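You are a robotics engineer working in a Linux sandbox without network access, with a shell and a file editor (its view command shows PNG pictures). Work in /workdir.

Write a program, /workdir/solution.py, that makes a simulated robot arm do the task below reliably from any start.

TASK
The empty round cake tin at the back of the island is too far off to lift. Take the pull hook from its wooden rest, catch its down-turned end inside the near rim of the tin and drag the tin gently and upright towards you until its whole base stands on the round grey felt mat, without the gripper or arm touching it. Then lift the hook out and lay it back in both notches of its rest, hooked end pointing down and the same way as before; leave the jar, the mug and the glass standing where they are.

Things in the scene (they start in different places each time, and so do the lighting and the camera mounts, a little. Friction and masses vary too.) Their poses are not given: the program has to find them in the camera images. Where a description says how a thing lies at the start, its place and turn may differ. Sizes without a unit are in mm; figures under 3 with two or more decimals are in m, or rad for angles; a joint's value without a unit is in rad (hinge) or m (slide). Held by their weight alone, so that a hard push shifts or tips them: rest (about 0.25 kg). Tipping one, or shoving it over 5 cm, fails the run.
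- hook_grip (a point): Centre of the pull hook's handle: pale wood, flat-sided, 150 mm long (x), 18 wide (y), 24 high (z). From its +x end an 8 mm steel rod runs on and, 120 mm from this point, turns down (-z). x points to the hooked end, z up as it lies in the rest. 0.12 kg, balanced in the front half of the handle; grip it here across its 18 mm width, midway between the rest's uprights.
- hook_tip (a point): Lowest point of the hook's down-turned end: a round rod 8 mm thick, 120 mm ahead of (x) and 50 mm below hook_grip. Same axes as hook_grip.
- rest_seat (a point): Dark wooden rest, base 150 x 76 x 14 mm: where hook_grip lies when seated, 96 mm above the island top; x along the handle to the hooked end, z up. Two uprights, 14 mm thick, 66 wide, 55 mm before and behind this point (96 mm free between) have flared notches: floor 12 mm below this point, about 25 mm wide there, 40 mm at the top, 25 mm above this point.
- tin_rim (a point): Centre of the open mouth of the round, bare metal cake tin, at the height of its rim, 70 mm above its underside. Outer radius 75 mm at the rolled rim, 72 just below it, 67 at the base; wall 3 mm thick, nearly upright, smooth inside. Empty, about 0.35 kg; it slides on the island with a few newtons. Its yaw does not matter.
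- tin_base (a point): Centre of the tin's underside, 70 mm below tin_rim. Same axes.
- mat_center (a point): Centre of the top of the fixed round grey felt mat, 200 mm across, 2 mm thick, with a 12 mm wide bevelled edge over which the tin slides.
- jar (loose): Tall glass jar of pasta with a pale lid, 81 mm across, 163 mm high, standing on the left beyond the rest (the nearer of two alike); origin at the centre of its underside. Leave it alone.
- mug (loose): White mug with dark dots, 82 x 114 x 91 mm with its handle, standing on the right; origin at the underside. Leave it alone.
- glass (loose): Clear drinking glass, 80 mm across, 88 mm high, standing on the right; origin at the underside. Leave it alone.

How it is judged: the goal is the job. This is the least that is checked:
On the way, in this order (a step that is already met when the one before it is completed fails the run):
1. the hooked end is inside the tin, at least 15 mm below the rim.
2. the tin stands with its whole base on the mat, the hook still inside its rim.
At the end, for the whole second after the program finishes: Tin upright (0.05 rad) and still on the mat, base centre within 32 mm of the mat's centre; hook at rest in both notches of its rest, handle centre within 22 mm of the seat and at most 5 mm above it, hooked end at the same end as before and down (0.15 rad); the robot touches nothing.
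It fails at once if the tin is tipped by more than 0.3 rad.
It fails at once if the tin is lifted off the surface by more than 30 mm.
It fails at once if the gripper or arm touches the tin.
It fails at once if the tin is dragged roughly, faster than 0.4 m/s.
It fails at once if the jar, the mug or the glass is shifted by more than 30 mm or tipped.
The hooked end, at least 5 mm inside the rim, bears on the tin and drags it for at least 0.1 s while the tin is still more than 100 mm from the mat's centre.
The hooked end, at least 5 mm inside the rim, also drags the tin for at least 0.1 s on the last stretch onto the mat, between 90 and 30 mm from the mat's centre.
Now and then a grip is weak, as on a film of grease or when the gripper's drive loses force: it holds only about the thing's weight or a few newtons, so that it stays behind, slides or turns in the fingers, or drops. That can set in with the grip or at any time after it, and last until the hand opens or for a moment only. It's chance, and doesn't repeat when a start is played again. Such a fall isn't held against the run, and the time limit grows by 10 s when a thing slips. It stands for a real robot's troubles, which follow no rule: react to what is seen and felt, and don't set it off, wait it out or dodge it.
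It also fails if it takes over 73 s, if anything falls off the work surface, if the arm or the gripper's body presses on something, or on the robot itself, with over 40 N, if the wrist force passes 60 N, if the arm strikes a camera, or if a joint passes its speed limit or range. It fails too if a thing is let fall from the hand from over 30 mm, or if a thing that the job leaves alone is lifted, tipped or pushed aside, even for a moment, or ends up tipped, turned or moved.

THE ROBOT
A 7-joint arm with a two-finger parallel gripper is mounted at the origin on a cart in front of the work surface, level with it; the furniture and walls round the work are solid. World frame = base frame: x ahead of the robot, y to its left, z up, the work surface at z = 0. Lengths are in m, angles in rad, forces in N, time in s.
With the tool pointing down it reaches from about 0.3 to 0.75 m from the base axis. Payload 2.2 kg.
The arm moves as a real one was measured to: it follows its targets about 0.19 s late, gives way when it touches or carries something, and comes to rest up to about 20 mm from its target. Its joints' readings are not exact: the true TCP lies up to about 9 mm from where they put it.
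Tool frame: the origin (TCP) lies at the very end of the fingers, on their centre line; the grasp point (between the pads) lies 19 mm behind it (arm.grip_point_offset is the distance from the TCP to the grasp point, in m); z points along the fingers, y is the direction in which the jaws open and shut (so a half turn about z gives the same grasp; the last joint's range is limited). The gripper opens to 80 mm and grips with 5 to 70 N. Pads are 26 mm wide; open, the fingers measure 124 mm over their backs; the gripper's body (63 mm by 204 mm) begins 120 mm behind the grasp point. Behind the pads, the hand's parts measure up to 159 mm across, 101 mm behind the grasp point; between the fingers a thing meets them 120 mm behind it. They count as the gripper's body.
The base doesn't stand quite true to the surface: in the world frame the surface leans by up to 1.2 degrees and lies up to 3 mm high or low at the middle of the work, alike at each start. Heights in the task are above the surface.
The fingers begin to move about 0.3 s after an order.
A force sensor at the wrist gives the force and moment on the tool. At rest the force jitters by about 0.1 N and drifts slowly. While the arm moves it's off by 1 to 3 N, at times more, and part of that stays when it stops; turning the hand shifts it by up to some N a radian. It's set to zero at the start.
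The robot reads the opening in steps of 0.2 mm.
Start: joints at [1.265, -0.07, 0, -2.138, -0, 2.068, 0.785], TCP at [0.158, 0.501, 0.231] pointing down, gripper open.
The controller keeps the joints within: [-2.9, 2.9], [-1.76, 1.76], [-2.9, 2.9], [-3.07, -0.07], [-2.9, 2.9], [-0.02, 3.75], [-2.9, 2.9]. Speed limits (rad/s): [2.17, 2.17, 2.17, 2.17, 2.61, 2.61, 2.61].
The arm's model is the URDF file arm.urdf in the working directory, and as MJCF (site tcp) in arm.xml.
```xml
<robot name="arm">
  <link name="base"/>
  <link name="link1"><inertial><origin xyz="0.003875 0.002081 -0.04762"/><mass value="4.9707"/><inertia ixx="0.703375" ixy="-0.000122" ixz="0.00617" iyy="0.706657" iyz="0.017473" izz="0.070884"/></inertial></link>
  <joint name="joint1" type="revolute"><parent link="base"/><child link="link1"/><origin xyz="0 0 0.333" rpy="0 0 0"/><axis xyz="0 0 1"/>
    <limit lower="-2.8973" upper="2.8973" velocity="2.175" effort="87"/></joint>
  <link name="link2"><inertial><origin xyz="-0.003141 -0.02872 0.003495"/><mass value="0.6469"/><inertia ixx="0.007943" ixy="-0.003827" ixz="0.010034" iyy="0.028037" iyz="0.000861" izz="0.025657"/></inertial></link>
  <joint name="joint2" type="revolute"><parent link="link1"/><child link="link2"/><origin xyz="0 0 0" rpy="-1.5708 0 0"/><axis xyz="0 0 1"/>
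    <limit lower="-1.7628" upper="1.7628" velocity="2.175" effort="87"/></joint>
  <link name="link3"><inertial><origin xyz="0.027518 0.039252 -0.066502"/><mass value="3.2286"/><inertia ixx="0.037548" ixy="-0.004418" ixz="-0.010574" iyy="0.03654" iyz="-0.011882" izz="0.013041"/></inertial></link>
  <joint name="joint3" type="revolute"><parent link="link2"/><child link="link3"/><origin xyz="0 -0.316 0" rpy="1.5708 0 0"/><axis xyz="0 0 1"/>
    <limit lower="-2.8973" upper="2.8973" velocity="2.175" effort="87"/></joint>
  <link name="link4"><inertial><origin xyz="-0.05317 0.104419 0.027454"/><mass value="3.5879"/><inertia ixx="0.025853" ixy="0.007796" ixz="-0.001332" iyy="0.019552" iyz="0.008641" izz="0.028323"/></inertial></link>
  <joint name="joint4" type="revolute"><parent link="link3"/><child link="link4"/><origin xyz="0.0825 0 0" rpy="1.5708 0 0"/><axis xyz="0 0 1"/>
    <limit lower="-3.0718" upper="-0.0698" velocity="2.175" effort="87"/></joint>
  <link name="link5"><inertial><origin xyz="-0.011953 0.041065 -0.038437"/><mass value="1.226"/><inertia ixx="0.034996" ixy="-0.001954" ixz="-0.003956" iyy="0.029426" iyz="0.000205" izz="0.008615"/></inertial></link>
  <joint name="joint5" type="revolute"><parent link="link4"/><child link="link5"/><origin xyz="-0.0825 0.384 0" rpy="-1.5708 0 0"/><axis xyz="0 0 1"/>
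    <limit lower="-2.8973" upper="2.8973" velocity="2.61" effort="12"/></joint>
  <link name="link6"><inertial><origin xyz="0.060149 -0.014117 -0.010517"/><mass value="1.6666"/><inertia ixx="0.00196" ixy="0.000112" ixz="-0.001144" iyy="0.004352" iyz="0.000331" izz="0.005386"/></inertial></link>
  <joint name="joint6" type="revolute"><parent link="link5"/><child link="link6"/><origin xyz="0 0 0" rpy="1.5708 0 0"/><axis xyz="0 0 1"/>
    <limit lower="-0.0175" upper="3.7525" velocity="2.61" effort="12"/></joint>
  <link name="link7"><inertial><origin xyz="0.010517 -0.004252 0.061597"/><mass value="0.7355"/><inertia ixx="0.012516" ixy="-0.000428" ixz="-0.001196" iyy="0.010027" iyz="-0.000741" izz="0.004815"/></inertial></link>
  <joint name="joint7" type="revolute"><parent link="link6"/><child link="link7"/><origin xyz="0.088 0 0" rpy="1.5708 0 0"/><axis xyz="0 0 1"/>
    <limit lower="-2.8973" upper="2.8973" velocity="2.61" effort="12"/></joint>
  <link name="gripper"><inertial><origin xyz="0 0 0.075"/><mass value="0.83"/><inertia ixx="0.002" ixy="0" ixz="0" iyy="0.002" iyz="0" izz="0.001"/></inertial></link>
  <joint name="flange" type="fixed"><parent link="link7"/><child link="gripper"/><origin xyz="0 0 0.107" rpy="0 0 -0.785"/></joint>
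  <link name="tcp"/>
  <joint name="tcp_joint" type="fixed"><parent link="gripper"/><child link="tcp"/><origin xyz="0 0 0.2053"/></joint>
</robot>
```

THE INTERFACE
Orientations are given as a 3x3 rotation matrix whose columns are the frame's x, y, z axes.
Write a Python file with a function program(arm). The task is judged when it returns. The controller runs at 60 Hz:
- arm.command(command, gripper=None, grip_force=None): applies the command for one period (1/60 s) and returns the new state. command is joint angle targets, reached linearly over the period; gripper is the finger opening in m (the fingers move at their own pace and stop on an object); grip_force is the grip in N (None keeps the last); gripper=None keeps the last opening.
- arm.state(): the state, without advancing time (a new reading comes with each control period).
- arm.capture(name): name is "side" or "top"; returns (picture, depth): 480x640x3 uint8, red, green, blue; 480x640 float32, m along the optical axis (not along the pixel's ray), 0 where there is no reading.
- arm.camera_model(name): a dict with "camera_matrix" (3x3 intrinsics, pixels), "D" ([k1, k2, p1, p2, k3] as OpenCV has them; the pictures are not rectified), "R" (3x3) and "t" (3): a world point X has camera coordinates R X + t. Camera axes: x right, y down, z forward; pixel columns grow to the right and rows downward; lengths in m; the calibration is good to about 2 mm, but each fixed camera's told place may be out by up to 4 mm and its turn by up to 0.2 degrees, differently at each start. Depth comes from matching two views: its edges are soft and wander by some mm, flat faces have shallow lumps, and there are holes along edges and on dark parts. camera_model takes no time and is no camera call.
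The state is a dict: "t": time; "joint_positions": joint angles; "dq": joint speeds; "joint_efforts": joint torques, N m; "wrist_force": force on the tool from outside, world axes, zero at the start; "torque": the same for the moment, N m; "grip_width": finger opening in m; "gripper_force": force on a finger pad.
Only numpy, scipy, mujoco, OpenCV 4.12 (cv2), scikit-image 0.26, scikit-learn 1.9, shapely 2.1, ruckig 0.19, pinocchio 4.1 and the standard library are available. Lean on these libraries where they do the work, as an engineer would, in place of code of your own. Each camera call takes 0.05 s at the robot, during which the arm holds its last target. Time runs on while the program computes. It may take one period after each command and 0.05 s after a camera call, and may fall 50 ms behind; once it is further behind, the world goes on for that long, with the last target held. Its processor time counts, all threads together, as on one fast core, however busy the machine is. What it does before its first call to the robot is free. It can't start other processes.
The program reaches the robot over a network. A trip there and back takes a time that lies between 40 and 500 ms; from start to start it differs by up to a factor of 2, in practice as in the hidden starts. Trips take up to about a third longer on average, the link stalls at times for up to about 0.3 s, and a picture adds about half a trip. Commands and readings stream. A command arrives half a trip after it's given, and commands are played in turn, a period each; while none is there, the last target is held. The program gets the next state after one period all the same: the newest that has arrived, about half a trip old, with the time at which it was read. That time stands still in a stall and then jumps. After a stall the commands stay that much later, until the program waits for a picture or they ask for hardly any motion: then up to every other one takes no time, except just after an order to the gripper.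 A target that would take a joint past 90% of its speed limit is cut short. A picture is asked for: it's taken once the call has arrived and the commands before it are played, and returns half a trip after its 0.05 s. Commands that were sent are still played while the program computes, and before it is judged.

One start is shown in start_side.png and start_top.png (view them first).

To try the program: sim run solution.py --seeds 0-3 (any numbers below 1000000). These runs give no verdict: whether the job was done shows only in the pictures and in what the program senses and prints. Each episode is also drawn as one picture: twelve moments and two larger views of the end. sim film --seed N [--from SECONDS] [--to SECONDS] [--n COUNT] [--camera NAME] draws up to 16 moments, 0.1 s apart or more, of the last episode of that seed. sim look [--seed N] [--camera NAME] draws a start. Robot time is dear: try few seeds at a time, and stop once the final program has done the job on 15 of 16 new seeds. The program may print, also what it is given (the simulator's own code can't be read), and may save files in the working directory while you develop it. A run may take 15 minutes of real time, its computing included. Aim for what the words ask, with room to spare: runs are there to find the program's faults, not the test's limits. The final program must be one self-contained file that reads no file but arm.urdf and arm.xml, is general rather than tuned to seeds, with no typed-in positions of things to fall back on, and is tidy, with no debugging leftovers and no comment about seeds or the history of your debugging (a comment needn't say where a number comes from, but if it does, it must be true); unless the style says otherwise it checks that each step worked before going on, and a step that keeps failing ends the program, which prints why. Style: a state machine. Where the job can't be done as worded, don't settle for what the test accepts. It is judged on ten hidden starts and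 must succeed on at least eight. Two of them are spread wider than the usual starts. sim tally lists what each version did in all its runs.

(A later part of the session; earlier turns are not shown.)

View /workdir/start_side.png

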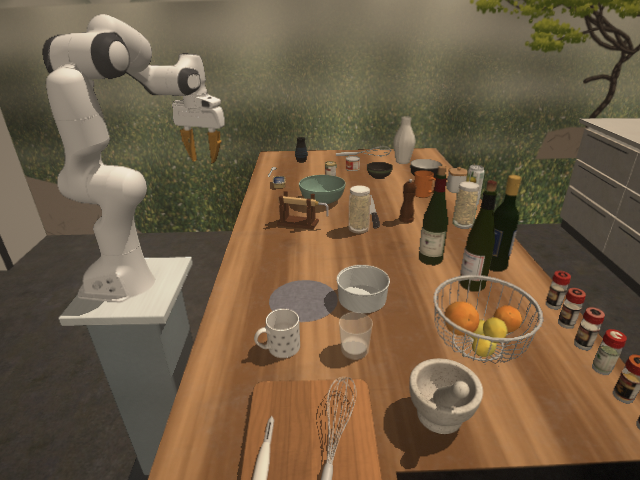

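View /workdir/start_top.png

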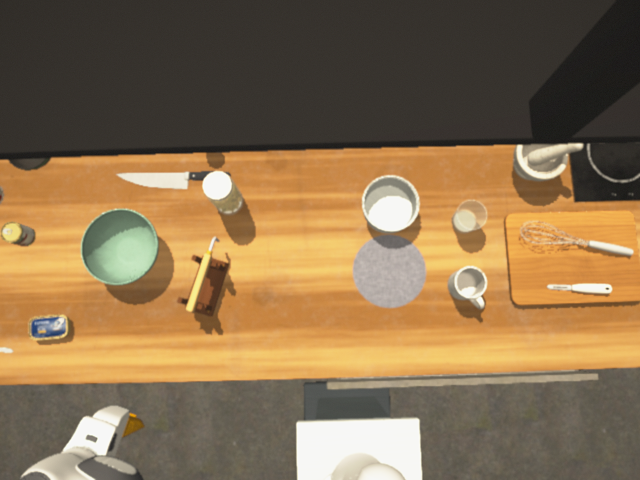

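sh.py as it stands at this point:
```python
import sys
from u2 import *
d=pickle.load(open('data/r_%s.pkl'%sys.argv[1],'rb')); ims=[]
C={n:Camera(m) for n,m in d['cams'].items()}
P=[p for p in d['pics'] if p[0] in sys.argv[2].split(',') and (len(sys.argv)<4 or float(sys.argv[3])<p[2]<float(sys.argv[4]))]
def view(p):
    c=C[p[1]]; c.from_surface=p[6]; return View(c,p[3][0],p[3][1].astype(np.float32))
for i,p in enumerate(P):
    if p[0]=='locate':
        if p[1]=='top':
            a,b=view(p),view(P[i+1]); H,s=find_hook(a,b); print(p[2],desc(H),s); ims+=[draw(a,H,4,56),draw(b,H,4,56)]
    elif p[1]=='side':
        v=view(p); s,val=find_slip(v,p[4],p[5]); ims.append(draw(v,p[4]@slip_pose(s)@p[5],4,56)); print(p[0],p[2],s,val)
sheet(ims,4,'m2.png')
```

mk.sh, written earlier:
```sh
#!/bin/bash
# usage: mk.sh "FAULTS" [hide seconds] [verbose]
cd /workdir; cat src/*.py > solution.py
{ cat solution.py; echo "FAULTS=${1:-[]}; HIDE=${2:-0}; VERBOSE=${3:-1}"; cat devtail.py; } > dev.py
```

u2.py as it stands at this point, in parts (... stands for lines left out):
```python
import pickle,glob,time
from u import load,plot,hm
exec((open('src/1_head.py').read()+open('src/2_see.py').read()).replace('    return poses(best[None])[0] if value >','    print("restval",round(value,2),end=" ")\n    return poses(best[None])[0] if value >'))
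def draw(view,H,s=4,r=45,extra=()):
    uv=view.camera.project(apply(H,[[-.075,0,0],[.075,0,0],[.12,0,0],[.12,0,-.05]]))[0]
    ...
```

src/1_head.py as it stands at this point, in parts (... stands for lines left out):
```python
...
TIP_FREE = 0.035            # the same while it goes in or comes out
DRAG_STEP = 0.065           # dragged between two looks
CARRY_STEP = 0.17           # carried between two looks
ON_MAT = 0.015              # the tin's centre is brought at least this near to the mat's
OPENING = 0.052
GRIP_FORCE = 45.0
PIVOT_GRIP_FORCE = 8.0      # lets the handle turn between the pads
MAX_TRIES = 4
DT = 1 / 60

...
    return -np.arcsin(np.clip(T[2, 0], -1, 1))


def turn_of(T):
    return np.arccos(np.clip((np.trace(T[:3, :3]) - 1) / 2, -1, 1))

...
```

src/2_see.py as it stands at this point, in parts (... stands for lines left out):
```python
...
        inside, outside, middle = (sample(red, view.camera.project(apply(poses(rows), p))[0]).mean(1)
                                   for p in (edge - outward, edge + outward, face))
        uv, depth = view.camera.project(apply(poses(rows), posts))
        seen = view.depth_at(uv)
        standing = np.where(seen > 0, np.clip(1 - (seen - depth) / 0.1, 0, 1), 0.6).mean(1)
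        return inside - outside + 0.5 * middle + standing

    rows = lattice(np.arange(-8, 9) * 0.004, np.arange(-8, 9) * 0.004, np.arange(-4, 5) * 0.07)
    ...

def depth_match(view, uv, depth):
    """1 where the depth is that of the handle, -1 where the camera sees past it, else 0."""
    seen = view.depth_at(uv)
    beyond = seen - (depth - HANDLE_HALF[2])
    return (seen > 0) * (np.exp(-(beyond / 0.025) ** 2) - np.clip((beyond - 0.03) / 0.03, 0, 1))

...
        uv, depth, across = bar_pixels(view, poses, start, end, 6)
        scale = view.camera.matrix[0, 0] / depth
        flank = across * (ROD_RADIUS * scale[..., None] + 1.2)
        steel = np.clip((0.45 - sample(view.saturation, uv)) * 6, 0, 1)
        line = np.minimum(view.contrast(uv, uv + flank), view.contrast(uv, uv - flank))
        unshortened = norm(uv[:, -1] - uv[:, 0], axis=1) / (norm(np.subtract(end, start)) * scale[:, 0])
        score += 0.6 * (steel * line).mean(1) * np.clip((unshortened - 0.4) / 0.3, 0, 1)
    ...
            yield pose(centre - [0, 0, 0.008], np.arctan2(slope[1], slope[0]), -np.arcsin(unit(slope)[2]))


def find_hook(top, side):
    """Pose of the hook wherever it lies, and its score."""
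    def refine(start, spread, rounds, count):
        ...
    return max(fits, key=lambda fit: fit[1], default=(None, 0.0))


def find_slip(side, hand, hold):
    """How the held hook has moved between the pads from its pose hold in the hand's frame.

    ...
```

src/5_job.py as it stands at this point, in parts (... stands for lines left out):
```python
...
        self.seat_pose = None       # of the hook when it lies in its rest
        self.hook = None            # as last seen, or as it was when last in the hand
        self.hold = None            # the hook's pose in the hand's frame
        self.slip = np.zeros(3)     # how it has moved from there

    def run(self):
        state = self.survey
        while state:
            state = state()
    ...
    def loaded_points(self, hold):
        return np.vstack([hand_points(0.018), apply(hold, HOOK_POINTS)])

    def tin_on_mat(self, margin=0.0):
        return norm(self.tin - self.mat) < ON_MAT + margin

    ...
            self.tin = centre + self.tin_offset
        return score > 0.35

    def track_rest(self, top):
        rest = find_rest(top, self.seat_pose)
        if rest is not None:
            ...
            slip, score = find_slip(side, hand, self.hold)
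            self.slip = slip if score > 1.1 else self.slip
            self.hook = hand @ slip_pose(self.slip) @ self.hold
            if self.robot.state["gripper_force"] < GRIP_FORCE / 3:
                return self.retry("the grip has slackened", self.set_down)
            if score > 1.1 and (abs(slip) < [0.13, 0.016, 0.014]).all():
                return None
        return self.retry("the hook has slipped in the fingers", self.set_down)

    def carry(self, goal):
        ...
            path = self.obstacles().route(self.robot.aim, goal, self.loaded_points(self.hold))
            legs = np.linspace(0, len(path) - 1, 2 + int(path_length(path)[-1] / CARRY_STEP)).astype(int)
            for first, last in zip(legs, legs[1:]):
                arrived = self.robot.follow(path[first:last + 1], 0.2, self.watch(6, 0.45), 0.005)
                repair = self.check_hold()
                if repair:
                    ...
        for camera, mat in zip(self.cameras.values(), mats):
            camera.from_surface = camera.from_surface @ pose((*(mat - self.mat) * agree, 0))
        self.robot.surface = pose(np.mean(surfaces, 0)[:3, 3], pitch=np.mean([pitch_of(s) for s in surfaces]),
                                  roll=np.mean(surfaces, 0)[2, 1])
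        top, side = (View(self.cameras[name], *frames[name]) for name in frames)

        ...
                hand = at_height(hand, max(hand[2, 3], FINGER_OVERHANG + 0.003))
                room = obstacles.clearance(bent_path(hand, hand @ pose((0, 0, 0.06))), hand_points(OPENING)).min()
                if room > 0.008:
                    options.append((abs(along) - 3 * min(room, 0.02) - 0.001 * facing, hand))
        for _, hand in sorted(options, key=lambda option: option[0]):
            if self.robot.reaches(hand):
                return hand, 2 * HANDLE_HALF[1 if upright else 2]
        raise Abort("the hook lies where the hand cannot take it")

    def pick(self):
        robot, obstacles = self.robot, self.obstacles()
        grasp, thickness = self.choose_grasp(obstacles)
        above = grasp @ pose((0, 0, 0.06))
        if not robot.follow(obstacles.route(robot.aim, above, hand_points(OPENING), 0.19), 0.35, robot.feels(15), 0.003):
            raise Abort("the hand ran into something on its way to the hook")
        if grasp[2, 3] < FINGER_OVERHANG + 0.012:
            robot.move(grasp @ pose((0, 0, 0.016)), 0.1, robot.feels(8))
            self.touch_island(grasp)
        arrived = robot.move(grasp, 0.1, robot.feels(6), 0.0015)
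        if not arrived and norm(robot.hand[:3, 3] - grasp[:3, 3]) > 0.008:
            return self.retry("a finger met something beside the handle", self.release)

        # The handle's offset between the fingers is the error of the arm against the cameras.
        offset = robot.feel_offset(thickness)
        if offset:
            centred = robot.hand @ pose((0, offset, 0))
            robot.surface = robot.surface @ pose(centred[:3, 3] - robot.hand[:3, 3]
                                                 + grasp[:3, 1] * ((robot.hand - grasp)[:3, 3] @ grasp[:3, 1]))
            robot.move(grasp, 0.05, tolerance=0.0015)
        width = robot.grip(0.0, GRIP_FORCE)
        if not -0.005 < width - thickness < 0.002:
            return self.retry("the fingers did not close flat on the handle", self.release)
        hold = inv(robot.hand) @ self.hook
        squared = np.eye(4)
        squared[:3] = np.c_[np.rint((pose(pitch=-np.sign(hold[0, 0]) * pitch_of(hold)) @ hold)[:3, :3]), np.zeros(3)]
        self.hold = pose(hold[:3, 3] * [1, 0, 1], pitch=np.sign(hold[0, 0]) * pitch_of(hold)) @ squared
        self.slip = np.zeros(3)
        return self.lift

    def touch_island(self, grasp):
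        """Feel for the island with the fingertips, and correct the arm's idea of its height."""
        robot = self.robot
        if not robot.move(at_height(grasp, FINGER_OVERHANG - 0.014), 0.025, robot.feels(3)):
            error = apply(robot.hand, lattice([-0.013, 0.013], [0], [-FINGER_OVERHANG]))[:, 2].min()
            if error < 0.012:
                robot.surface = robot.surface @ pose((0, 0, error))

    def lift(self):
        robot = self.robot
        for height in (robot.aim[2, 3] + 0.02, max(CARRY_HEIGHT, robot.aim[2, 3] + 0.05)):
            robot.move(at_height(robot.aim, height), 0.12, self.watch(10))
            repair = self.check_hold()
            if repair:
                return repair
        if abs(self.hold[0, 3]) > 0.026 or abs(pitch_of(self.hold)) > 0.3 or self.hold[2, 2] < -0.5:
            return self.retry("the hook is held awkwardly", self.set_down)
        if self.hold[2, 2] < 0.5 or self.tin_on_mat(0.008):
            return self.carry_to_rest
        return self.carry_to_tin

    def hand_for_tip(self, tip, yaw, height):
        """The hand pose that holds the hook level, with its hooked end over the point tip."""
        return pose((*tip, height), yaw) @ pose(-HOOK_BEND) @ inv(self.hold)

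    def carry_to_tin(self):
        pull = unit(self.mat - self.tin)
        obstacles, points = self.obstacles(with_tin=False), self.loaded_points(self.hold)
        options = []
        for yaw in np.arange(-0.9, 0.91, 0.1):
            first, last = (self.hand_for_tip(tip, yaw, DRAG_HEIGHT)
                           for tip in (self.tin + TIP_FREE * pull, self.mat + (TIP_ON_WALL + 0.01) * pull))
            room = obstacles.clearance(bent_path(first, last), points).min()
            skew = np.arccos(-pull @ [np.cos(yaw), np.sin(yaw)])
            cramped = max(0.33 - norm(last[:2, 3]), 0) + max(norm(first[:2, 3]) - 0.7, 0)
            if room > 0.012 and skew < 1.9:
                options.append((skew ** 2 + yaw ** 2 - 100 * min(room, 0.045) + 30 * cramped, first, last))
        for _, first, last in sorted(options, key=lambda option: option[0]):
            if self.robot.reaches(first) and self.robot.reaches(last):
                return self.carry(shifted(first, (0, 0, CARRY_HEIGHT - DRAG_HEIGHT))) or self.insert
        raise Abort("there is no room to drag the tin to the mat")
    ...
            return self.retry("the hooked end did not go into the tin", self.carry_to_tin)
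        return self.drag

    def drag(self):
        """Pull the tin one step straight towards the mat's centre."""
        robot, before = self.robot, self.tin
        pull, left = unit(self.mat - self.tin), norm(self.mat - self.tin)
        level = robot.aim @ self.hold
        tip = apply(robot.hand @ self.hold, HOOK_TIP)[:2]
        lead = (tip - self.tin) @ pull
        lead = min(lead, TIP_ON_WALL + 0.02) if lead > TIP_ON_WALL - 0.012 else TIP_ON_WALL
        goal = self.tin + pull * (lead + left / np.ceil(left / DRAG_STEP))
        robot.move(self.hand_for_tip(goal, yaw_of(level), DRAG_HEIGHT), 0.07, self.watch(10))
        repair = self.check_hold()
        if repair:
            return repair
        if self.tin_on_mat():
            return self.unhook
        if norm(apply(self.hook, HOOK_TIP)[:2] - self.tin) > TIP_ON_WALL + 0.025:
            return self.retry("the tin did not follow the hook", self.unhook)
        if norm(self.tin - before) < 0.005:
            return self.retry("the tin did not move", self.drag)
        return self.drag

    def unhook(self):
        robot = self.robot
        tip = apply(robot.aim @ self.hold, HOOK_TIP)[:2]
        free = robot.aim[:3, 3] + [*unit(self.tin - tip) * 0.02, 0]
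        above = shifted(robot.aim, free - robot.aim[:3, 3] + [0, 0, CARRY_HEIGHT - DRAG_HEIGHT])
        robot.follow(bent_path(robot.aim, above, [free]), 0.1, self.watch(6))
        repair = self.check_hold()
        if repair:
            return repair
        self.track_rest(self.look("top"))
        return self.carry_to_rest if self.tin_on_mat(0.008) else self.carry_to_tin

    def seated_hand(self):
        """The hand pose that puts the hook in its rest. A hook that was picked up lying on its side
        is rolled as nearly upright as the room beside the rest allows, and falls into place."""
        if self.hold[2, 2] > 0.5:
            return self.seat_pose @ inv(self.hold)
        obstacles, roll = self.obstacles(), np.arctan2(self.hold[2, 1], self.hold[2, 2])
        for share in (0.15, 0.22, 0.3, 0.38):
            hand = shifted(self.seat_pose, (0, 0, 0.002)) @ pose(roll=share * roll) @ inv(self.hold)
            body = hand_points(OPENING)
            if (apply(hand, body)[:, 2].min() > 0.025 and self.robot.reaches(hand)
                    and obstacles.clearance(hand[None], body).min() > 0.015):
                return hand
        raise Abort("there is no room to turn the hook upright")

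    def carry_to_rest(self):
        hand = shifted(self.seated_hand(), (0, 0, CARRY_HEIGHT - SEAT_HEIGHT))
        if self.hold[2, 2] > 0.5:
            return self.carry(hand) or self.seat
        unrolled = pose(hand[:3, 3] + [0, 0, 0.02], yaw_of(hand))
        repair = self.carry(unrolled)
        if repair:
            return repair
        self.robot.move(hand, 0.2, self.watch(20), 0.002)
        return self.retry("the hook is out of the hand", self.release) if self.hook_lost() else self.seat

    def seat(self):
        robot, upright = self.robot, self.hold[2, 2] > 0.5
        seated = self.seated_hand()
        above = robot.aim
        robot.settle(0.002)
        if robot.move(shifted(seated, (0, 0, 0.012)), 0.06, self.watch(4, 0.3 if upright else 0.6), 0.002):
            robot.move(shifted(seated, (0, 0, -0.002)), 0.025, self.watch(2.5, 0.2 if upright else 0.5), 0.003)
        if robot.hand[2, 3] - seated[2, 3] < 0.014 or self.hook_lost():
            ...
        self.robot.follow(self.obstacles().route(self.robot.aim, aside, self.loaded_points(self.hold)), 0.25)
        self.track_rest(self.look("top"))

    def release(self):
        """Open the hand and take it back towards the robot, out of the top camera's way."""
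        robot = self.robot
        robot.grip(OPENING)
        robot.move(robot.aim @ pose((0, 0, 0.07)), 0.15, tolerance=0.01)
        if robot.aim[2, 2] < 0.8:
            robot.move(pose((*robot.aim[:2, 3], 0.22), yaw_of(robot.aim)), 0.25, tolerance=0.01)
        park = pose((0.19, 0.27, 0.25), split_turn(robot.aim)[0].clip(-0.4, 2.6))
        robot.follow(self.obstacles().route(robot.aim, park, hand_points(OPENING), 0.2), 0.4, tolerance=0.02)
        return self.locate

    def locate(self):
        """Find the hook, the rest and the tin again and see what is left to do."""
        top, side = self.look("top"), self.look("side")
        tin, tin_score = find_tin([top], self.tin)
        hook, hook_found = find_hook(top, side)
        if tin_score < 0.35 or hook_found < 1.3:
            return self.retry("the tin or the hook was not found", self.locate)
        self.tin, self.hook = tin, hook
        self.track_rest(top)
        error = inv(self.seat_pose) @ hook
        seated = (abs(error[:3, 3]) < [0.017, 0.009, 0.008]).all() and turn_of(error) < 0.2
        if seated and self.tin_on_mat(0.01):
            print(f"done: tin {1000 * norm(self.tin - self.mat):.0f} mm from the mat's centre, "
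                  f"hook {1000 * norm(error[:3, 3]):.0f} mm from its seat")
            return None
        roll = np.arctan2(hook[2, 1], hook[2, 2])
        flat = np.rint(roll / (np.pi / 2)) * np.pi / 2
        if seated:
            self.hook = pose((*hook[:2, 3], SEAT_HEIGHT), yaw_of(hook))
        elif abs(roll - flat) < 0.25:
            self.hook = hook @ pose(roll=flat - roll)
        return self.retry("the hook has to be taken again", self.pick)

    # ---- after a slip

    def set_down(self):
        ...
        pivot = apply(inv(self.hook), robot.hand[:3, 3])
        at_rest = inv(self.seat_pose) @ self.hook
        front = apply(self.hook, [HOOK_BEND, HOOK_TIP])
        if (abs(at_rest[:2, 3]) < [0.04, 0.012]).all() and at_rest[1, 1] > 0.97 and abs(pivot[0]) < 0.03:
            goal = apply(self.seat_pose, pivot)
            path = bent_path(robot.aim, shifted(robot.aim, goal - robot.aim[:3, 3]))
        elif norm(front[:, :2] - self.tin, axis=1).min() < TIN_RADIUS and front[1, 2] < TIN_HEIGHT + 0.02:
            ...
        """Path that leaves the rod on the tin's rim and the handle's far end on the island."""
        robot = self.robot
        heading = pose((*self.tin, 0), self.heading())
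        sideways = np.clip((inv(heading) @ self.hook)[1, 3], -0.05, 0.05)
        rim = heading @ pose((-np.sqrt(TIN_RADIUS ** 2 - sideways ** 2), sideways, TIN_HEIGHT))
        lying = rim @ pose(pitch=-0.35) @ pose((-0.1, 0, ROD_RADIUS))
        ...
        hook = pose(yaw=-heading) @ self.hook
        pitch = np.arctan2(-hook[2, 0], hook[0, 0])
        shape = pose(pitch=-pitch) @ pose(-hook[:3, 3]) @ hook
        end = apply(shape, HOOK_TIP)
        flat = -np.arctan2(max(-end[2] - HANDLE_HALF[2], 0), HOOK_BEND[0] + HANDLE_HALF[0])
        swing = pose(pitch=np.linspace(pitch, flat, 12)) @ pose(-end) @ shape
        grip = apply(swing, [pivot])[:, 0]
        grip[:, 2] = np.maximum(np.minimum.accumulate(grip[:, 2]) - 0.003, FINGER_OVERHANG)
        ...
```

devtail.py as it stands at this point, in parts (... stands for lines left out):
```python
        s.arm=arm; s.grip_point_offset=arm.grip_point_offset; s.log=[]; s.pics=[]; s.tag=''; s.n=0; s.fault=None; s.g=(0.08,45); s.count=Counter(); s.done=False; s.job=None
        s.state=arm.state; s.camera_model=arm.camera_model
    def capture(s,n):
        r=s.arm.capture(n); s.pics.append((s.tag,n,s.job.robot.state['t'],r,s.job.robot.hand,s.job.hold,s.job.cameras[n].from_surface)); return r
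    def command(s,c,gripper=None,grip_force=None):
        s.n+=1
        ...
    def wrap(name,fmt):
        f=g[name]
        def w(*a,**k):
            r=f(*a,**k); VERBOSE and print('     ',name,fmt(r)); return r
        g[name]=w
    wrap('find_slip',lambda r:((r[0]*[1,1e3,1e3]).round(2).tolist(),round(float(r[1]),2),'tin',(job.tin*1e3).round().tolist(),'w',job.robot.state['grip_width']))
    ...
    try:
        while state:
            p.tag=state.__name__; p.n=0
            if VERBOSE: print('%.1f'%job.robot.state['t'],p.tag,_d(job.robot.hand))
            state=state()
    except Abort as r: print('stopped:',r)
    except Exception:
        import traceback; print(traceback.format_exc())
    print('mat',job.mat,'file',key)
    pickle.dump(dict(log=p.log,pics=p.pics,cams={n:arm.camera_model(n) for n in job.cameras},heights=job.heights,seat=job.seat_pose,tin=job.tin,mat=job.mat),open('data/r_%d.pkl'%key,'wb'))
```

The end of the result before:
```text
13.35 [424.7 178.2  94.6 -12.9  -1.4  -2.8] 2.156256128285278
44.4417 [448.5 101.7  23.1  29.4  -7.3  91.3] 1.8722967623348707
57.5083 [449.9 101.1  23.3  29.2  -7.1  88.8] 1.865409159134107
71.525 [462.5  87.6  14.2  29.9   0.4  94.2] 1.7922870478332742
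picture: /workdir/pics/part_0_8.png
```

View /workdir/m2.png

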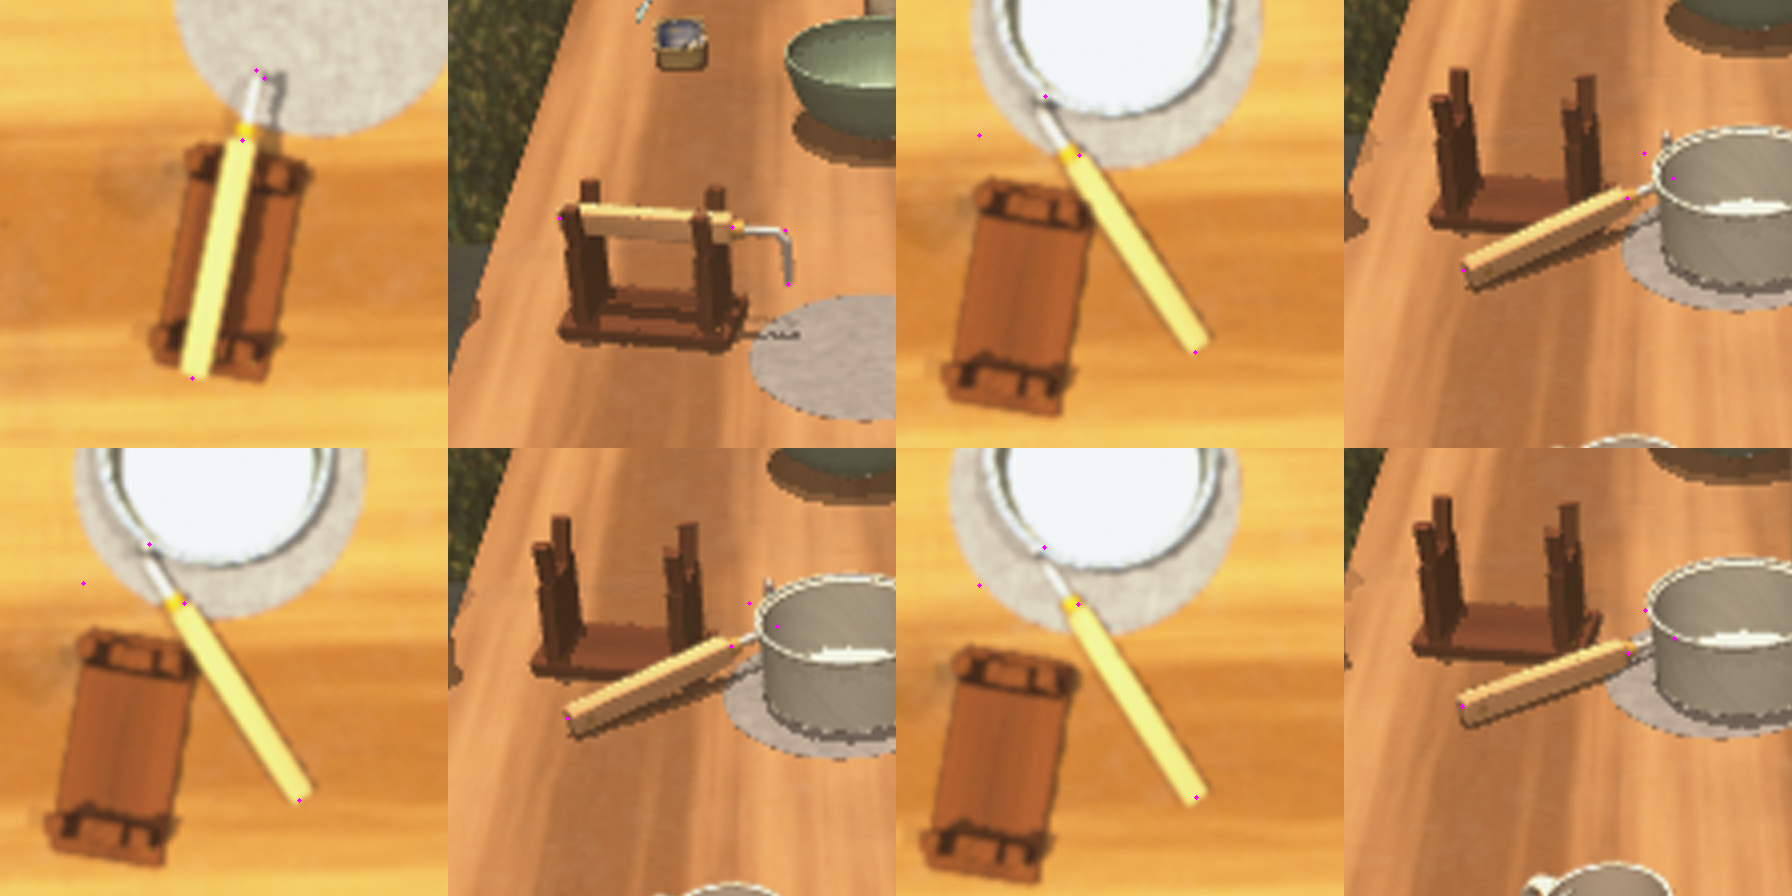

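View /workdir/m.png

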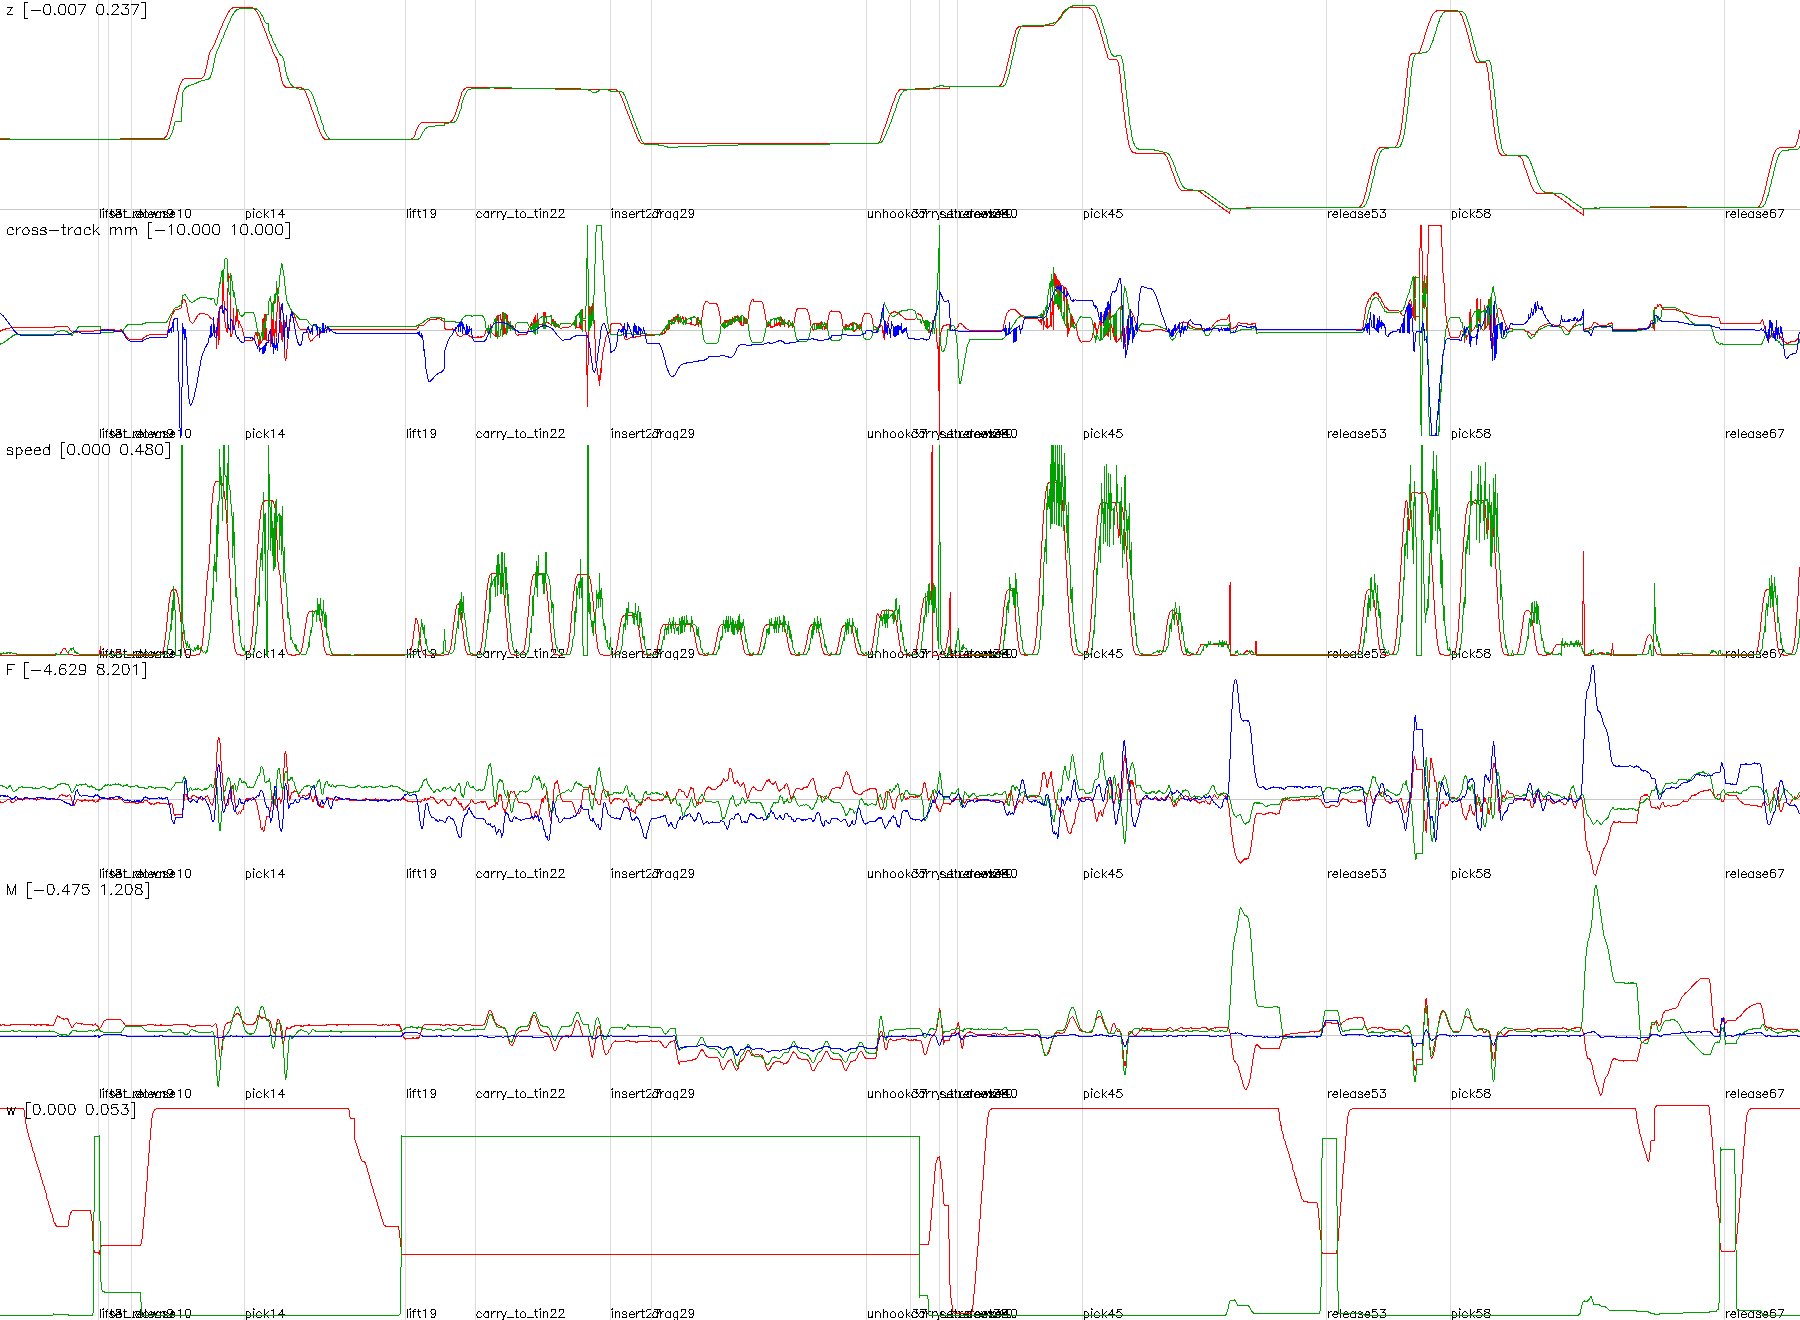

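```bash
cd /workdir; python - <<'E'
def edit(fn,*pairs):
    s=open(fn).read()
    for a,b in pairs:
        if isinstance(a,tuple):
            i=s.index(a[0]); j=s.index(a[1],i); s=s[:i]+b+s[j:]
        else:
            assert s.count(a)==1,(a,s.count(a)); s=s.replace(a,b)
    open(fn,'w').write(s)
import inspect
open('ed.py','w').write('''def edit(fn,*pairs):
    s=open(fn).read()
    for a,b in pairs:
        if isinstance(a,tuple):
            i=s.index(a[0]); j=s.index(a[1],i); s=s[:i]+b+s[j:]
        else:
            assert s.count(a)==1,(a,s.count(a)); s=s.replace(a,b)
    open(fn,'w').write(s)
''')
edit('src/1_head.py',
("ON_MAT = 0.015              # the tin's centre is brought at least this near to the mat's\n","CENTRED = 0.014             # the tin's centre is dragged at least this near to the mat's\nON_MAT = 0.026              # and must afterwards be seen within this of it\nMAX_SKEW = 1.8              # between handle and pull, beyond which the fingers come near the tin\n"),
("PIVOT_GRIP_FORCE = 8.0 ","PIVOT_GRIP_FORCE = 5.0 "),("MAX_TRIES = 4","MAX_TRIES = 5"),
("def turn_of(T):","def roll_of(T):\n    return np.arctan2(T[2, 1], T[2, 2])\n\n\ndef turn_of(T):"))
edit('src/2_see.py',
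('''        steel = np.clip((0.45 - sample(view.saturation, uv)) * 6, 0, 1)
''','''        seen = view.depth_at(uv)
        steel = np.clip((0.45 - sample(view.saturation, uv)) * 6, 0, 1) * ((seen == 0) | (seen > depth - 0.05))
'''),
(("def find_hook(top, side):","def find_slip("),'''def fit_hook(top, side, start, spread, rounds, count):
    """The hook pose near start that best fits both views, and its score."""
    def poses(rows):
        return start @ pose(rows[:, :3], *rows[:, 3:].T)

    def score(rows):
        candidates = poses(rows)
        sunk = np.maximum(-apply(candidates, [HOOK_TIP])[:, 0, 2] - 0.004, 0)
        return (hook_score(top, candidates) + 0.6 * hook_score(side, candidates)) / 1.6 - 20 * sunk

    best, value = maximise(score, np.zeros(6), spread, rounds, count)
    return poses(best[None])[0], value


def find_hook(top, side):
    """Pose of the hook wherever it lies, and its score."""
    fits = [fit_hook(top, side, bar @ pose(yaw=flip, roll=roll), (0.01, 0.003, 0.003, 0.05, 0.05, 0.2), 4, 70)
            for bar in handle_candidates(top) for flip in (0, np.pi) for roll in np.arange(4) * np.pi / 2]
    fits = [fit_hook(top, side, fit, (0.004, 0.002, 0.002, 0.02, 0.03, 0.15), 7, 120)
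            for fit, _ in sorted(fits, key=lambda fit: -fit[1])[:4]]
    return max(fits, key=lambda fit: fit[1], default=(None, 0.0))


'''))
edit('src/5_job.py',
("        self.slip = np.zeros(3)     # how it has moved from there\n","""        self.slip = np.zeros(3)     # how it has moved from there
        self.slack = False          # the present grip is known to have lost its force
        self.centred = False        # the fingers' sideways error has been felt out
"""),
(("    def tin_on_mat(","    def track_rest("),'''    def tin_to_mat(self):
        return norm(self.tin - self.mat)

    def hook_upright(self):
        return self.hold[2, 2] > 0.5

    def hook_lost(self):
        return self.robot.state["grip_width"] < 0.010

    def grip_slackened(self):
        return not self.slack and self.robot.state["gripper_force"] < GRIP_FORCE / 3

    def watch(self, force, moment=np.inf):
        """Stop condition for moves with the hook: a touch, or a grip that is gone or has slackened."""
        touched = self.robot.feels(force, moment)
        return lambda: touched() or self.hook_lost() or self.grip_slackened()

    def track_tin(self, side):
        """Update the tin's place from whichever camera the hand leaves it in view of."""
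        centre, score = find_tin([side], self.tin - self.tin_offset)
        centre += self.tin_offset
        if score < 0.5:
            from_above = find_tin([self.look("top")], self.tin)
            centre, score = max((centre, score), from_above, key=lambda fit: fit[1])
        if score > 0.35:
            self.tin = centre

'''),
('''            if self.robot.state["gripper_force"] < GRIP_FORCE / 3:
                return self.retry("the grip has slackened", self.set_down)
            if score > 1.1 and (abs(slip) < [0.13, 0.016, 0.014]).all():
                return None
''','''            if score > 1.1 and (abs(slip) < [0.15, 0.016, 0.014]).all():
                if not self.grip_slackened():
                    return None
                self.slack = True
                aloft = hand[2, 3] > CARRY_HEIGHT - 0.015
                return self.retry("the grip has slackened", self.carry_to_rest if aloft else self.set_down)
'''),
("arrived = self.robot.follow(path[first:last + 1], 0.2, self.watch(6, 0.45), 0.005)","arrived = self.robot.follow(path[first:last + 1], 0.2, self.watch(6, 0.5), 0.005)"),
("roll=np.mean(surfaces, 0)[2, 1])","roll=np.mean([roll_of(s) for s in surfaces]))"),
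("options.append((abs(along) - 3 * min(room, 0.02) - 0.001 * facing, hand))","options.append((abs(along) - 5 * min(room, 0.022) - 0.001 * facing, hand))"),
(("    def pick(self):","    def hand_for_tip("),'''    def pick(self):
        """Bring the open fingers round the handle."""
        robot, obstacles = self.robot, self.obstacles()
        grasp, thickness = self.choose_grasp(obstacles)
        low = grasp[2, 3] < FINGER_OVERHANG + 0.012
        above = grasp @ pose((0, 0, 0.04 if low else 0.05))
        path = obstacles.route(robot.aim, above, hand_points(OPENING), 0.17)
        if not robot.follow(path, 0.35, robot.feels(15)):
            raise Abort("the hand ran into something on its way to the hook")
        if low:
            self.touch_island(grasp)
            arrived = robot.hand[2, 3] < grasp[2, 3] + 0.008 and robot.move(grasp, 0.1, tolerance=0.002)
        else:
            arrived = robot.move(grasp, 0.1, robot.feels(6), 0.002)
        if not arrived and norm(robot.hand[:3, 3] - grasp[:3, 3]) > 0.008:
            return self.retry("a finger met something beside the handle", self.release)
        if not self.centred:
            # The handle's offset between the fingers is the error of the arm against the cameras.
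            error = robot.feel_offset(thickness) + (inv(grasp) @ robot.hand)[1, 3]
            robot.surface = robot.surface @ pose(error * grasp[:3, 1])
            robot.move(grasp, 0.05, tolerance=0.002)
            self.centred = True
        return self.close

    def touch_island(self, grasp):
        """Feel for the island with the fingertips, and correct the arm's idea of its height."""
        robot = self.robot
        if not robot.move(at_height(grasp, FINGER_OVERHANG - 0.014), 0.04, robot.feels(3)):
            error = apply(robot.hand, lattice([-0.013, 0.013], [0], [-FINGER_OVERHANG]))[:, 2].min()
            if error < 0.011:
                robot.surface = robot.surface @ pose((0, 0, error))

    def close(self):
        """Grip, and work out the hold: the jaws square the handle, and their gap tells which way."""
        width = self.robot.grip(0.0, GRIP_FORCE)
        if not 0.013 < width < 0.025:
            return self.retry("the fingers did not close flat on the handle", self.release)
        seen = inv(self.robot.hand) @ self.hook
        quarters = roll_of(seen) / (np.pi / 2)
        sideways = width > 0.0195
        self.hold = pose(seen[:3, 3] * [1, 0, 1], np.pi * (seen[0, 0] < 0), pitch_of(seen),
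                         (2 * np.rint((quarters - sideways) / 2) + sideways) * np.pi / 2)
        self.slip, self.slack = np.zeros(3), False
        return self.lift

    def lift(self):
        robot = self.robot
        doubtful = not (self.seated(self.hook) and self.hook_upright())
        for height in (robot.aim[2, 3] + 0.02, max(CARRY_HEIGHT, robot.aim[2, 3] + 0.05)):
            robot.move(at_height(robot.aim, height), 0.14, self.watch(10), 0.006)
            repair = self.check_hold()
            if repair:
                return repair
        if doubtful:
            self.check_hooked_end()
        if abs(self.hold[0, 3]) > 0.026 or abs(pitch_of(self.hold)) > 0.3:
            return self.retry("the hook is held awkwardly", self.set_down)
        return self.carry_to_tin if self.hook_upright() and self.tin_to_mat() > ON_MAT else self.carry_to_rest

    def check_hooked_end(self):
        """Now that it is in the open, see which of the two possible ways the hooked end points."""
        top, side = self.look("top"), self.look("side")
        turns = (np.eye(4), pose(roll=np.pi))
        scores = [fit_hook(top, side, self.hook @ turn, (0.003, 0.002, 0.002, 0.02, 0.02, 0.03), 5, 90)[1]
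                  for turn in turns]
        turn = turns[int(scores[1] > scores[0] + 0.02)]
        self.hold, self.hook = self.hold @ turn, self.hook @ turn

'''),
('''            if room > 0.012 and skew < 1.9:
                options.append((skew ** 2 + yaw ** 2 - 100''','''            if room > 0.012 and skew < MAX_SKEW:
                options.append((skew ** 2 + 2 * yaw ** 2 - 100'''),
(("    def drag(self):","    def unhook("),'''    def drag(self):
        """Pull the tin one step straight towards the mat's centre."""
        robot, before = self.robot, self.tin
        pull, left = unit(self.mat - self.tin), self.tin_to_mat()
        level = robot.aim @ self.hold
        if np.arccos(-pull @ unit(level[:2, 0])) > MAX_SKEW:
            return self.unhook
        lead = (apply(robot.hand @ self.hold, HOOK_TIP)[:2] - self.tin) @ pull
        lead = min(lead, TIP_ON_WALL + 0.015) if lead > TIP_ON_WALL - 0.012 else TIP_ON_WALL
        goal = self.tin + pull * (lead + left / np.ceil(left / DRAG_STEP - 0.1))
        robot.move(self.hand_for_tip(goal, yaw_of(level), DRAG_HEIGHT), 0.07, self.watch(10))
        # Where the tin must be if it has followed; the cameras correct this if they can see it.
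        reach = (apply(robot.hand @ self.hold, HOOK_TIP)[:2] - self.tin) @ pull
        self.tin = self.tin + pull * max(reach - lead, 0)
        repair = self.check_hold()
        if repair:
            return repair
        if self.tin_to_mat() < CENTRED:
            return self.unhook
        if norm(apply(self.hook, HOOK_TIP)[:2] - self.tin) > TIP_ON_WALL + 0.025:
            return self.retry("the tin did not follow the hook", self.unhook)
        if norm(self.tin - before) < 0.005:
            return self.retry("the tin did not move", self.drag)
        return self.drag

'''),
("return self.carry_to_rest if self.tin_on_mat(0.008) else self.carry_to_tin","return self.carry_to_tin if self.tin_to_mat() > ON_MAT else self.carry_to_rest"),
(("    def seated_hand(self):","    def seat(self):"),'''    def seated_hand(self):
        """The hand pose that puts the hook in its rest. A hook that was not picked up upright is
        rolled towards upright as far as the room beside the rest allows, and falls into place."""
        if self.hook_upright():
            return self.seat_pose @ inv(self.hold)
        obstacles, roll, body = self.obstacles(), roll_of(self.hold), hand_points(OPENING)
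        ways = (1, -1) if abs(roll) > 2.5 else (np.sign(roll),)
        for tilt, way in lattice((1.3, 1.2, 1.1, 1.0, 0.9), ways):
            hand = shifted(self.seat_pose, (0, 0, 0.002)) @ pose(roll=roll - way * tilt) @ inv(self.hold)
            if (apply(hand, body)[:, 2].min() > 0.025 and obstacles.clearance(hand[None], body)[0] > 0.02
                    and self.robot.reaches(hand) and self.robot.reaches(hand @ pose((0, 0, 0.06)))):
                return hand
        raise Abort("there is no room to turn the hook upright")

    def carry_to_rest(self):
        hand = shifted(self.seated_hand(), (0, 0, CARRY_HEIGHT - SEAT_HEIGHT))
        if self.hook_upright():
            return self.carry(hand) or self.seat
        repair = self.carry(pose(hand[:3, 3] + [0, 0, 0.02], yaw_of(hand)))
        if repair:
            return repair
        self.robot.move(hand, 0.2, self.hook_lost, 0.003)
        return self.retry("the hook is out of the hand", self.release) if self.hook_lost() else self.seat

'''),
("robot, upright = self.robot, self.hold[2, 2] > 0.5","robot, upright = self.robot, self.hook_upright()"),
("        robot.settle(0.002)\n",""),
(("    def release(self):","    # ---- after a slip"),'''    def release(self):
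        """Open the hand and take it back towards the robot, out of the top camera's way."""
        robot = self.robot
        robot.grip(OPENING)
        robot.move(robot.aim @ pose((0, 0, 0.06)), 0.18, tolerance=0.01)
        park = pose((0.19, 0.27, 0.23), split_turn(robot.aim)[0].clip(-0.4, 2.6))
        robot.follow(self.obstacles().route(robot.aim, park, hand_points(OPENING), 0.19), 0.4, tolerance=0.02)
        return self.locate

    def seated(self, hook):
        error = inv(self.seat_pose) @ hook
        return (abs(error[:3, 3]) < [0.017, 0.009, 0.008]).all() and turn_of(error) < 0.2

    def locate(self):
        """Find the hook, the rest and the tin again and see what is left to do."""
        top, side = self.look("top"), self.look("side")
        tin, tin_found = find_tin([top], self.tin)
        hook, hook_found = find_hook(top, side)
        if tin_found < 0.3 or hook_found < 1.3:
            return self.retry("the tin or the hook was not found", self.locate)
        self.tin, self.hook = tin, hook
        self.track_rest(top)
        if self.seated(hook) and self.tin_to_mat() < ON_MAT:
            print(f"done: tin {1000 * self.tin_to_mat():.0f} mm from the mat's centre, "
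                  f"hook {1000 * norm((hook - self.seat_pose)[:3, 3]):.0f} mm from its seat")
            return None
        off_flat = (roll_of(hook) + np.pi / 4) % (np.pi / 2) - np.pi / 4
        if self.seated(hook):
            self.hook = pose((*hook[:2, 3], SEAT_HEIGHT), yaw_of(hook))
        elif abs(off_flat) < 0.25:
            self.hook = hook @ pose(roll=-off_flat)
        return self.retry("the hook has to be taken again", self.pick)

'''),
("and at_rest[1, 1] > 0.97 and abs(pivot[0]) < 0.03:\n            goal = apply(self.seat_pose, pivot)",
 "and np.cos(self.heading() - yaw_of(self.seat_pose)) > 0.98 \\\n                and abs(pivot[0]) < 0.03:\n            goal = apply(self.seat_pose @ pose(roll=roll_of(self.hold)), pivot)"),
("[1, 3], -0.05, 0.05)","[1, 3], -0.025, 0.025)"),
('''        end = apply(shape, HOOK_TIP)
        flat = -np.arctan2(max(-end[2] - HANDLE_HALF[2], 0), HOOK_BEND[0] + HANDLE_HALF[0])
''','''        end = HOOK_TIP if self.hook_upright() else HOOK_BEND - [0, 0, HANDLE_HALF[2]]
        flat = -np.arctan2(-end[2] - HANDLE_HALF[2], HOOK_BEND[0] + HANDLE_HALF[0])
'''))
edit('devtail.py',("s.pics.append((s.tag,n,s.job.robot.state['t'],r,","s.pics.append((s.tag,n,s.job.robot.state['t'],(r[0],r[1].astype(np.float16)),"),("pics=p.pics,","pics=p.pics[-40:],"),
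("    fo=job","    ch=job.check_hooked_end\n    def w2():\n        a=roll_of(job.hold); ch(); print('      roll',round(a,2),'->',round(roll_of(job.hold),2))\n    job.check_hooked_end=w2\n    fo=job"),
("            if VERBOSE: print('%.1f'","            if VERBOSE and (p.done or VERBOSE>1 or job.tries): print('%.1f'"),("VERBOSE and print(","VERBOSE and (p.done or VERBOSE>1 or job.tries) and print("))
E
python sh.py 823440 locate; ./mk.sh "{10:('carry_to_tin',1.0,(0.0178,5.0),99),11:('drag',0.7,(0.0178,5.0),99),9:('carry_to_rest',.3,(0.04,5.0),.3)}" 99; sim run dev.py --seeds 8; sim run dev.py --seeds 10-11
```

```text
13.35 [424.7 178.2  94.6 -12.9  -1.4  -2.8] 2.156256128285278
44.4417 [ 450.2  102.4   23.7   33.1   -4.7 -178. ] 1.9931592033758339
57.5083 [449.2 100.8  23.   29.4  -6.9 179.9] 1.9316569410415307
71.525 [457.8  86.   10.4  32.   -0.4 178.9] 1.7819541616421142
seed 8: ran (34.58 s, 1.22 s of it while the program computed)
  peaks (forces smoothed over 0.04 s; joint_speed as a share of its limit): {'wrist_N': 3.23, 'joint_speed': 0.49}
  printed:
          offset 3.3
       INJECT ('carry_to_rest', 0.3, (0.04, 5.0), 0.3) 27.25
          find_slip ([1.55, -70.88, -7.2], 1.04, 'tin', [609.0, 111.0], 'w', 0.03224, 0.0)
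          find_slip ([1.51, -82.6, -3.95], 0.99, 'tin', [608.0, 112.0], 'w', 0.03224, 0.0)
    28.0 s: the hook has slipped in the fingers
    28.0 set_down [462.1, 109.7, 161.9, 23.5, -0.8, 0.1]
    28.6 release [469.7, 93.0, 165.3, 28.7, -1.2, -0.2]
    32.5 locate [188.1, 272.1, 234.6, 29.2, -1.1, 0.6]
          find_hook ([454.6, 110.3, 34.7, 33.5, -20.8, -88.9], 2.07)
          find_rest [420.8, 182.8, 0.0, -8.4, 0.0, 0.0]
    32.5 s: the hook has to be taken again
    32.5 pick [188.1, 272.1, 234.6, 29.2, -1.1, 0.6]
    stopped: the hand cannot reach [0.398 0.073 0.059]
    mat [0.60675855 0.11290354] file 823440
seed 8 drawn, picture: /workdir/pics/film_21_8.png
1 run
seed 10: ran (37.34 s, 1.07 s of it while the program computed)
  peaks (forces smoothed over 0.04 s; joint_speed as a share of its limit): {'wrist_N': 4.41, 'joint_speed': 0.47}
  printed:
          offset -7.7
       INJECT ('carry_to_tin', 1.0, (0.0178, 5.0), 99) 11.04
          find_slip ([0.02, 3.02, 0.95], 2.0, 'tin', [736.0, -73.0], 'w', 0.017825, 2.9)
          find_slip ([-0.02, 3.72, -2.46], 2.18, 'tin', [736.0, -75.0], 'w', 0.017825, 2.3)
    13.3 insert [582.5, -70.6, 151.7, 0.0, -0.1, -0.1]
          find_rest [441.0, 222.4, 0.0, 13.9, 0.0, 0.0]
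          find_slip ([-0.02, 3.36, -3.98], 1.93, 'tin', [737.0, -76.0], 'w', 0.017825, 2.3)
    16.0 drag [581.9, -72.9, 90.0, -0.1, 0.2, -0.1]
          find_slip ([-0.01, 0.34, -0.91], 1.83, 'tin', [698.0, -73.0], 'w', 0.017825, 2.2)
    18.4 drag [507.1, -68.0, 93.3, 0.2, -0.2, -0.1]
          find_slip ([-0.03, -0.39, -1.44], 1.88, 'tin', [646.0, -74.0], 'w', 0.017825, 2.1)
    19.9 drag [453.4, -65.4, 93.5, 0.0, -0.0, -0.0]
          find_slip ([-0.03, -0.77, 1.31], 2.03, 'tin', [590.0, -71.0], 'w', 0.017825, 2.1)
    21.5 drag [397.7, -61.6, 93.9, 0.1, 0.0, -0.0]
          find_slip ([-0.01, -0.63, 2.85], 2.04, 'tin', [532.0, -66.0], 'w', 0.017825, 2.1)
    23.0 unhook [342.6, -53.2, 94.7, 0.0, -0.2, -0.1]
          find_slip ([-0.02, 1.15, 1.36], 2.27, 'tin', [532.0, -67.0], 'w', 0.017825, 2.1)
          find_rest [441.2, 222.9, 0.0, 15.2, 0.0, 0.0]
    24.6 carry_to_rest [361.0, -55.2, 155.8, 0.0, -0.4, 0.2]
          find_slip ([-0.03, 1.12, 1.64], 2.05, 'tin', [532.0, -65.0], 'w', 0.017825, 2.1)
          find_slip ([-0.01, 2.56, 0.81], 1.95, 'tin', [532.0, -66.0], 'w', 0.017825, 2.1)
    28.1 seat [437.7, 221.5, 155.5, 14.5, -0.1, 0.4]
    31.5 release [441.6, 221.9, 94.8, 14.3, 0.0, 0.1]
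    35.2 locate [190.0, 271.2, 231.5, 14.4, -0.7, 0.2]
          find_hook ([443.5, 221.1, 97.9, 12.9, 0.3, -1.7], 2.04)
          find_rest [440.6, 221.7, 0.0, 14.6, 0.0, 0.0]
    done: tin 2 mm from the mat's centre, hook 4 mm from its seat
    mat [ 0.53445511 -0.063724  ] file 706951
seed 11: ran (38.03 s, 1.01 s of it while the program computed)
  peaks (forces smoothed over 0.04 s; joint_speed as a share of its limit): {'wrist_N': 4.13, 'joint_speed': 0.49}
  printed:
          offset -3.6
       INJECT ('drag', 0.7, (0.0178, 5.0), 99) 18.08
          find_slip ([0.0, 0.58, 3.27], 1.7, 'tin', [645.0, -163.0], 'w', 0.017825, 2.3)
    19.2 drag [479.7, -78.7, 92.1, -16.9, -0.2, -0.0]
          find_slip ([-0.01, -0.27, 1.7], 1.67, 'tin', [607.0, -131.0], 'w', 0.017825, 2.4)
    20.9 drag [442.5, -43.0, 93.4, -16.9, -0.2, -0.0]
          find_slip ([-0.0, -0.09, 1.72], 1.83, 'tin', [563.0, -92.0], 'w', 0.017825, 2.3)
    22.5 drag [402.5, -5.2, 93.8, -16.9, -0.1, 0.0]
          find_slip ([-0.01, -0.7, 1.93], 1.88, 'tin', [528.0, -55.0], 'w', 0.017825, 2.5)
    24.1 unhook [367.1, 36.4, 94.2, -16.9, -0.1, 0.1]
          find_slip ([-0.02, 2.66, 0.8], 2.16, 'tin', [528.0, -55.0], 'w', 0.017825, 2.1)
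          find_rest [538.6, 267.3, 0.0, -6.5, 0.0, 0.0]
    25.8 carry_to_rest [379.3, 24.0, 155.9, -17.1, -0.3, 0.4]
          find_slip ([0.01, 1.56, 0.15], 2.0, 'tin', [529.0, -54.0], 'w', 0.017825, 2.1)
          find_slip ([-0.0, 0.43, -1.56], 2.08, 'tin', [529.0, -55.0], 'w', 0.017825, 2.1)
    29.2 seat [540.1, 272.1, 154.1, -6.1, -0.0, 0.4]
    32.0 release [540.7, 271.2, 95.4, -6.2, 0.2, 0.2]
    36.0 locate [189.0, 270.9, 231.5, -5.8, -0.2, 0.6]
          find_hook ([542.5, 270.2, 95.8, -7.7, 1.9, 7.8], 1.98)
          find_rest [539.7, 267.3, 0.0, -6.3, 0.0, 0.0]
    done: tin 4 mm from the mat's centre, hook 2 mm from its seat
    mat [ 0.52666325 -0.05043946] file 717283
seed 10 drawn, picture: /workdir/pics/film_23_10.png
seed 11 drawn, picture: /workdir/pics/film_23_11.png
2 run
```

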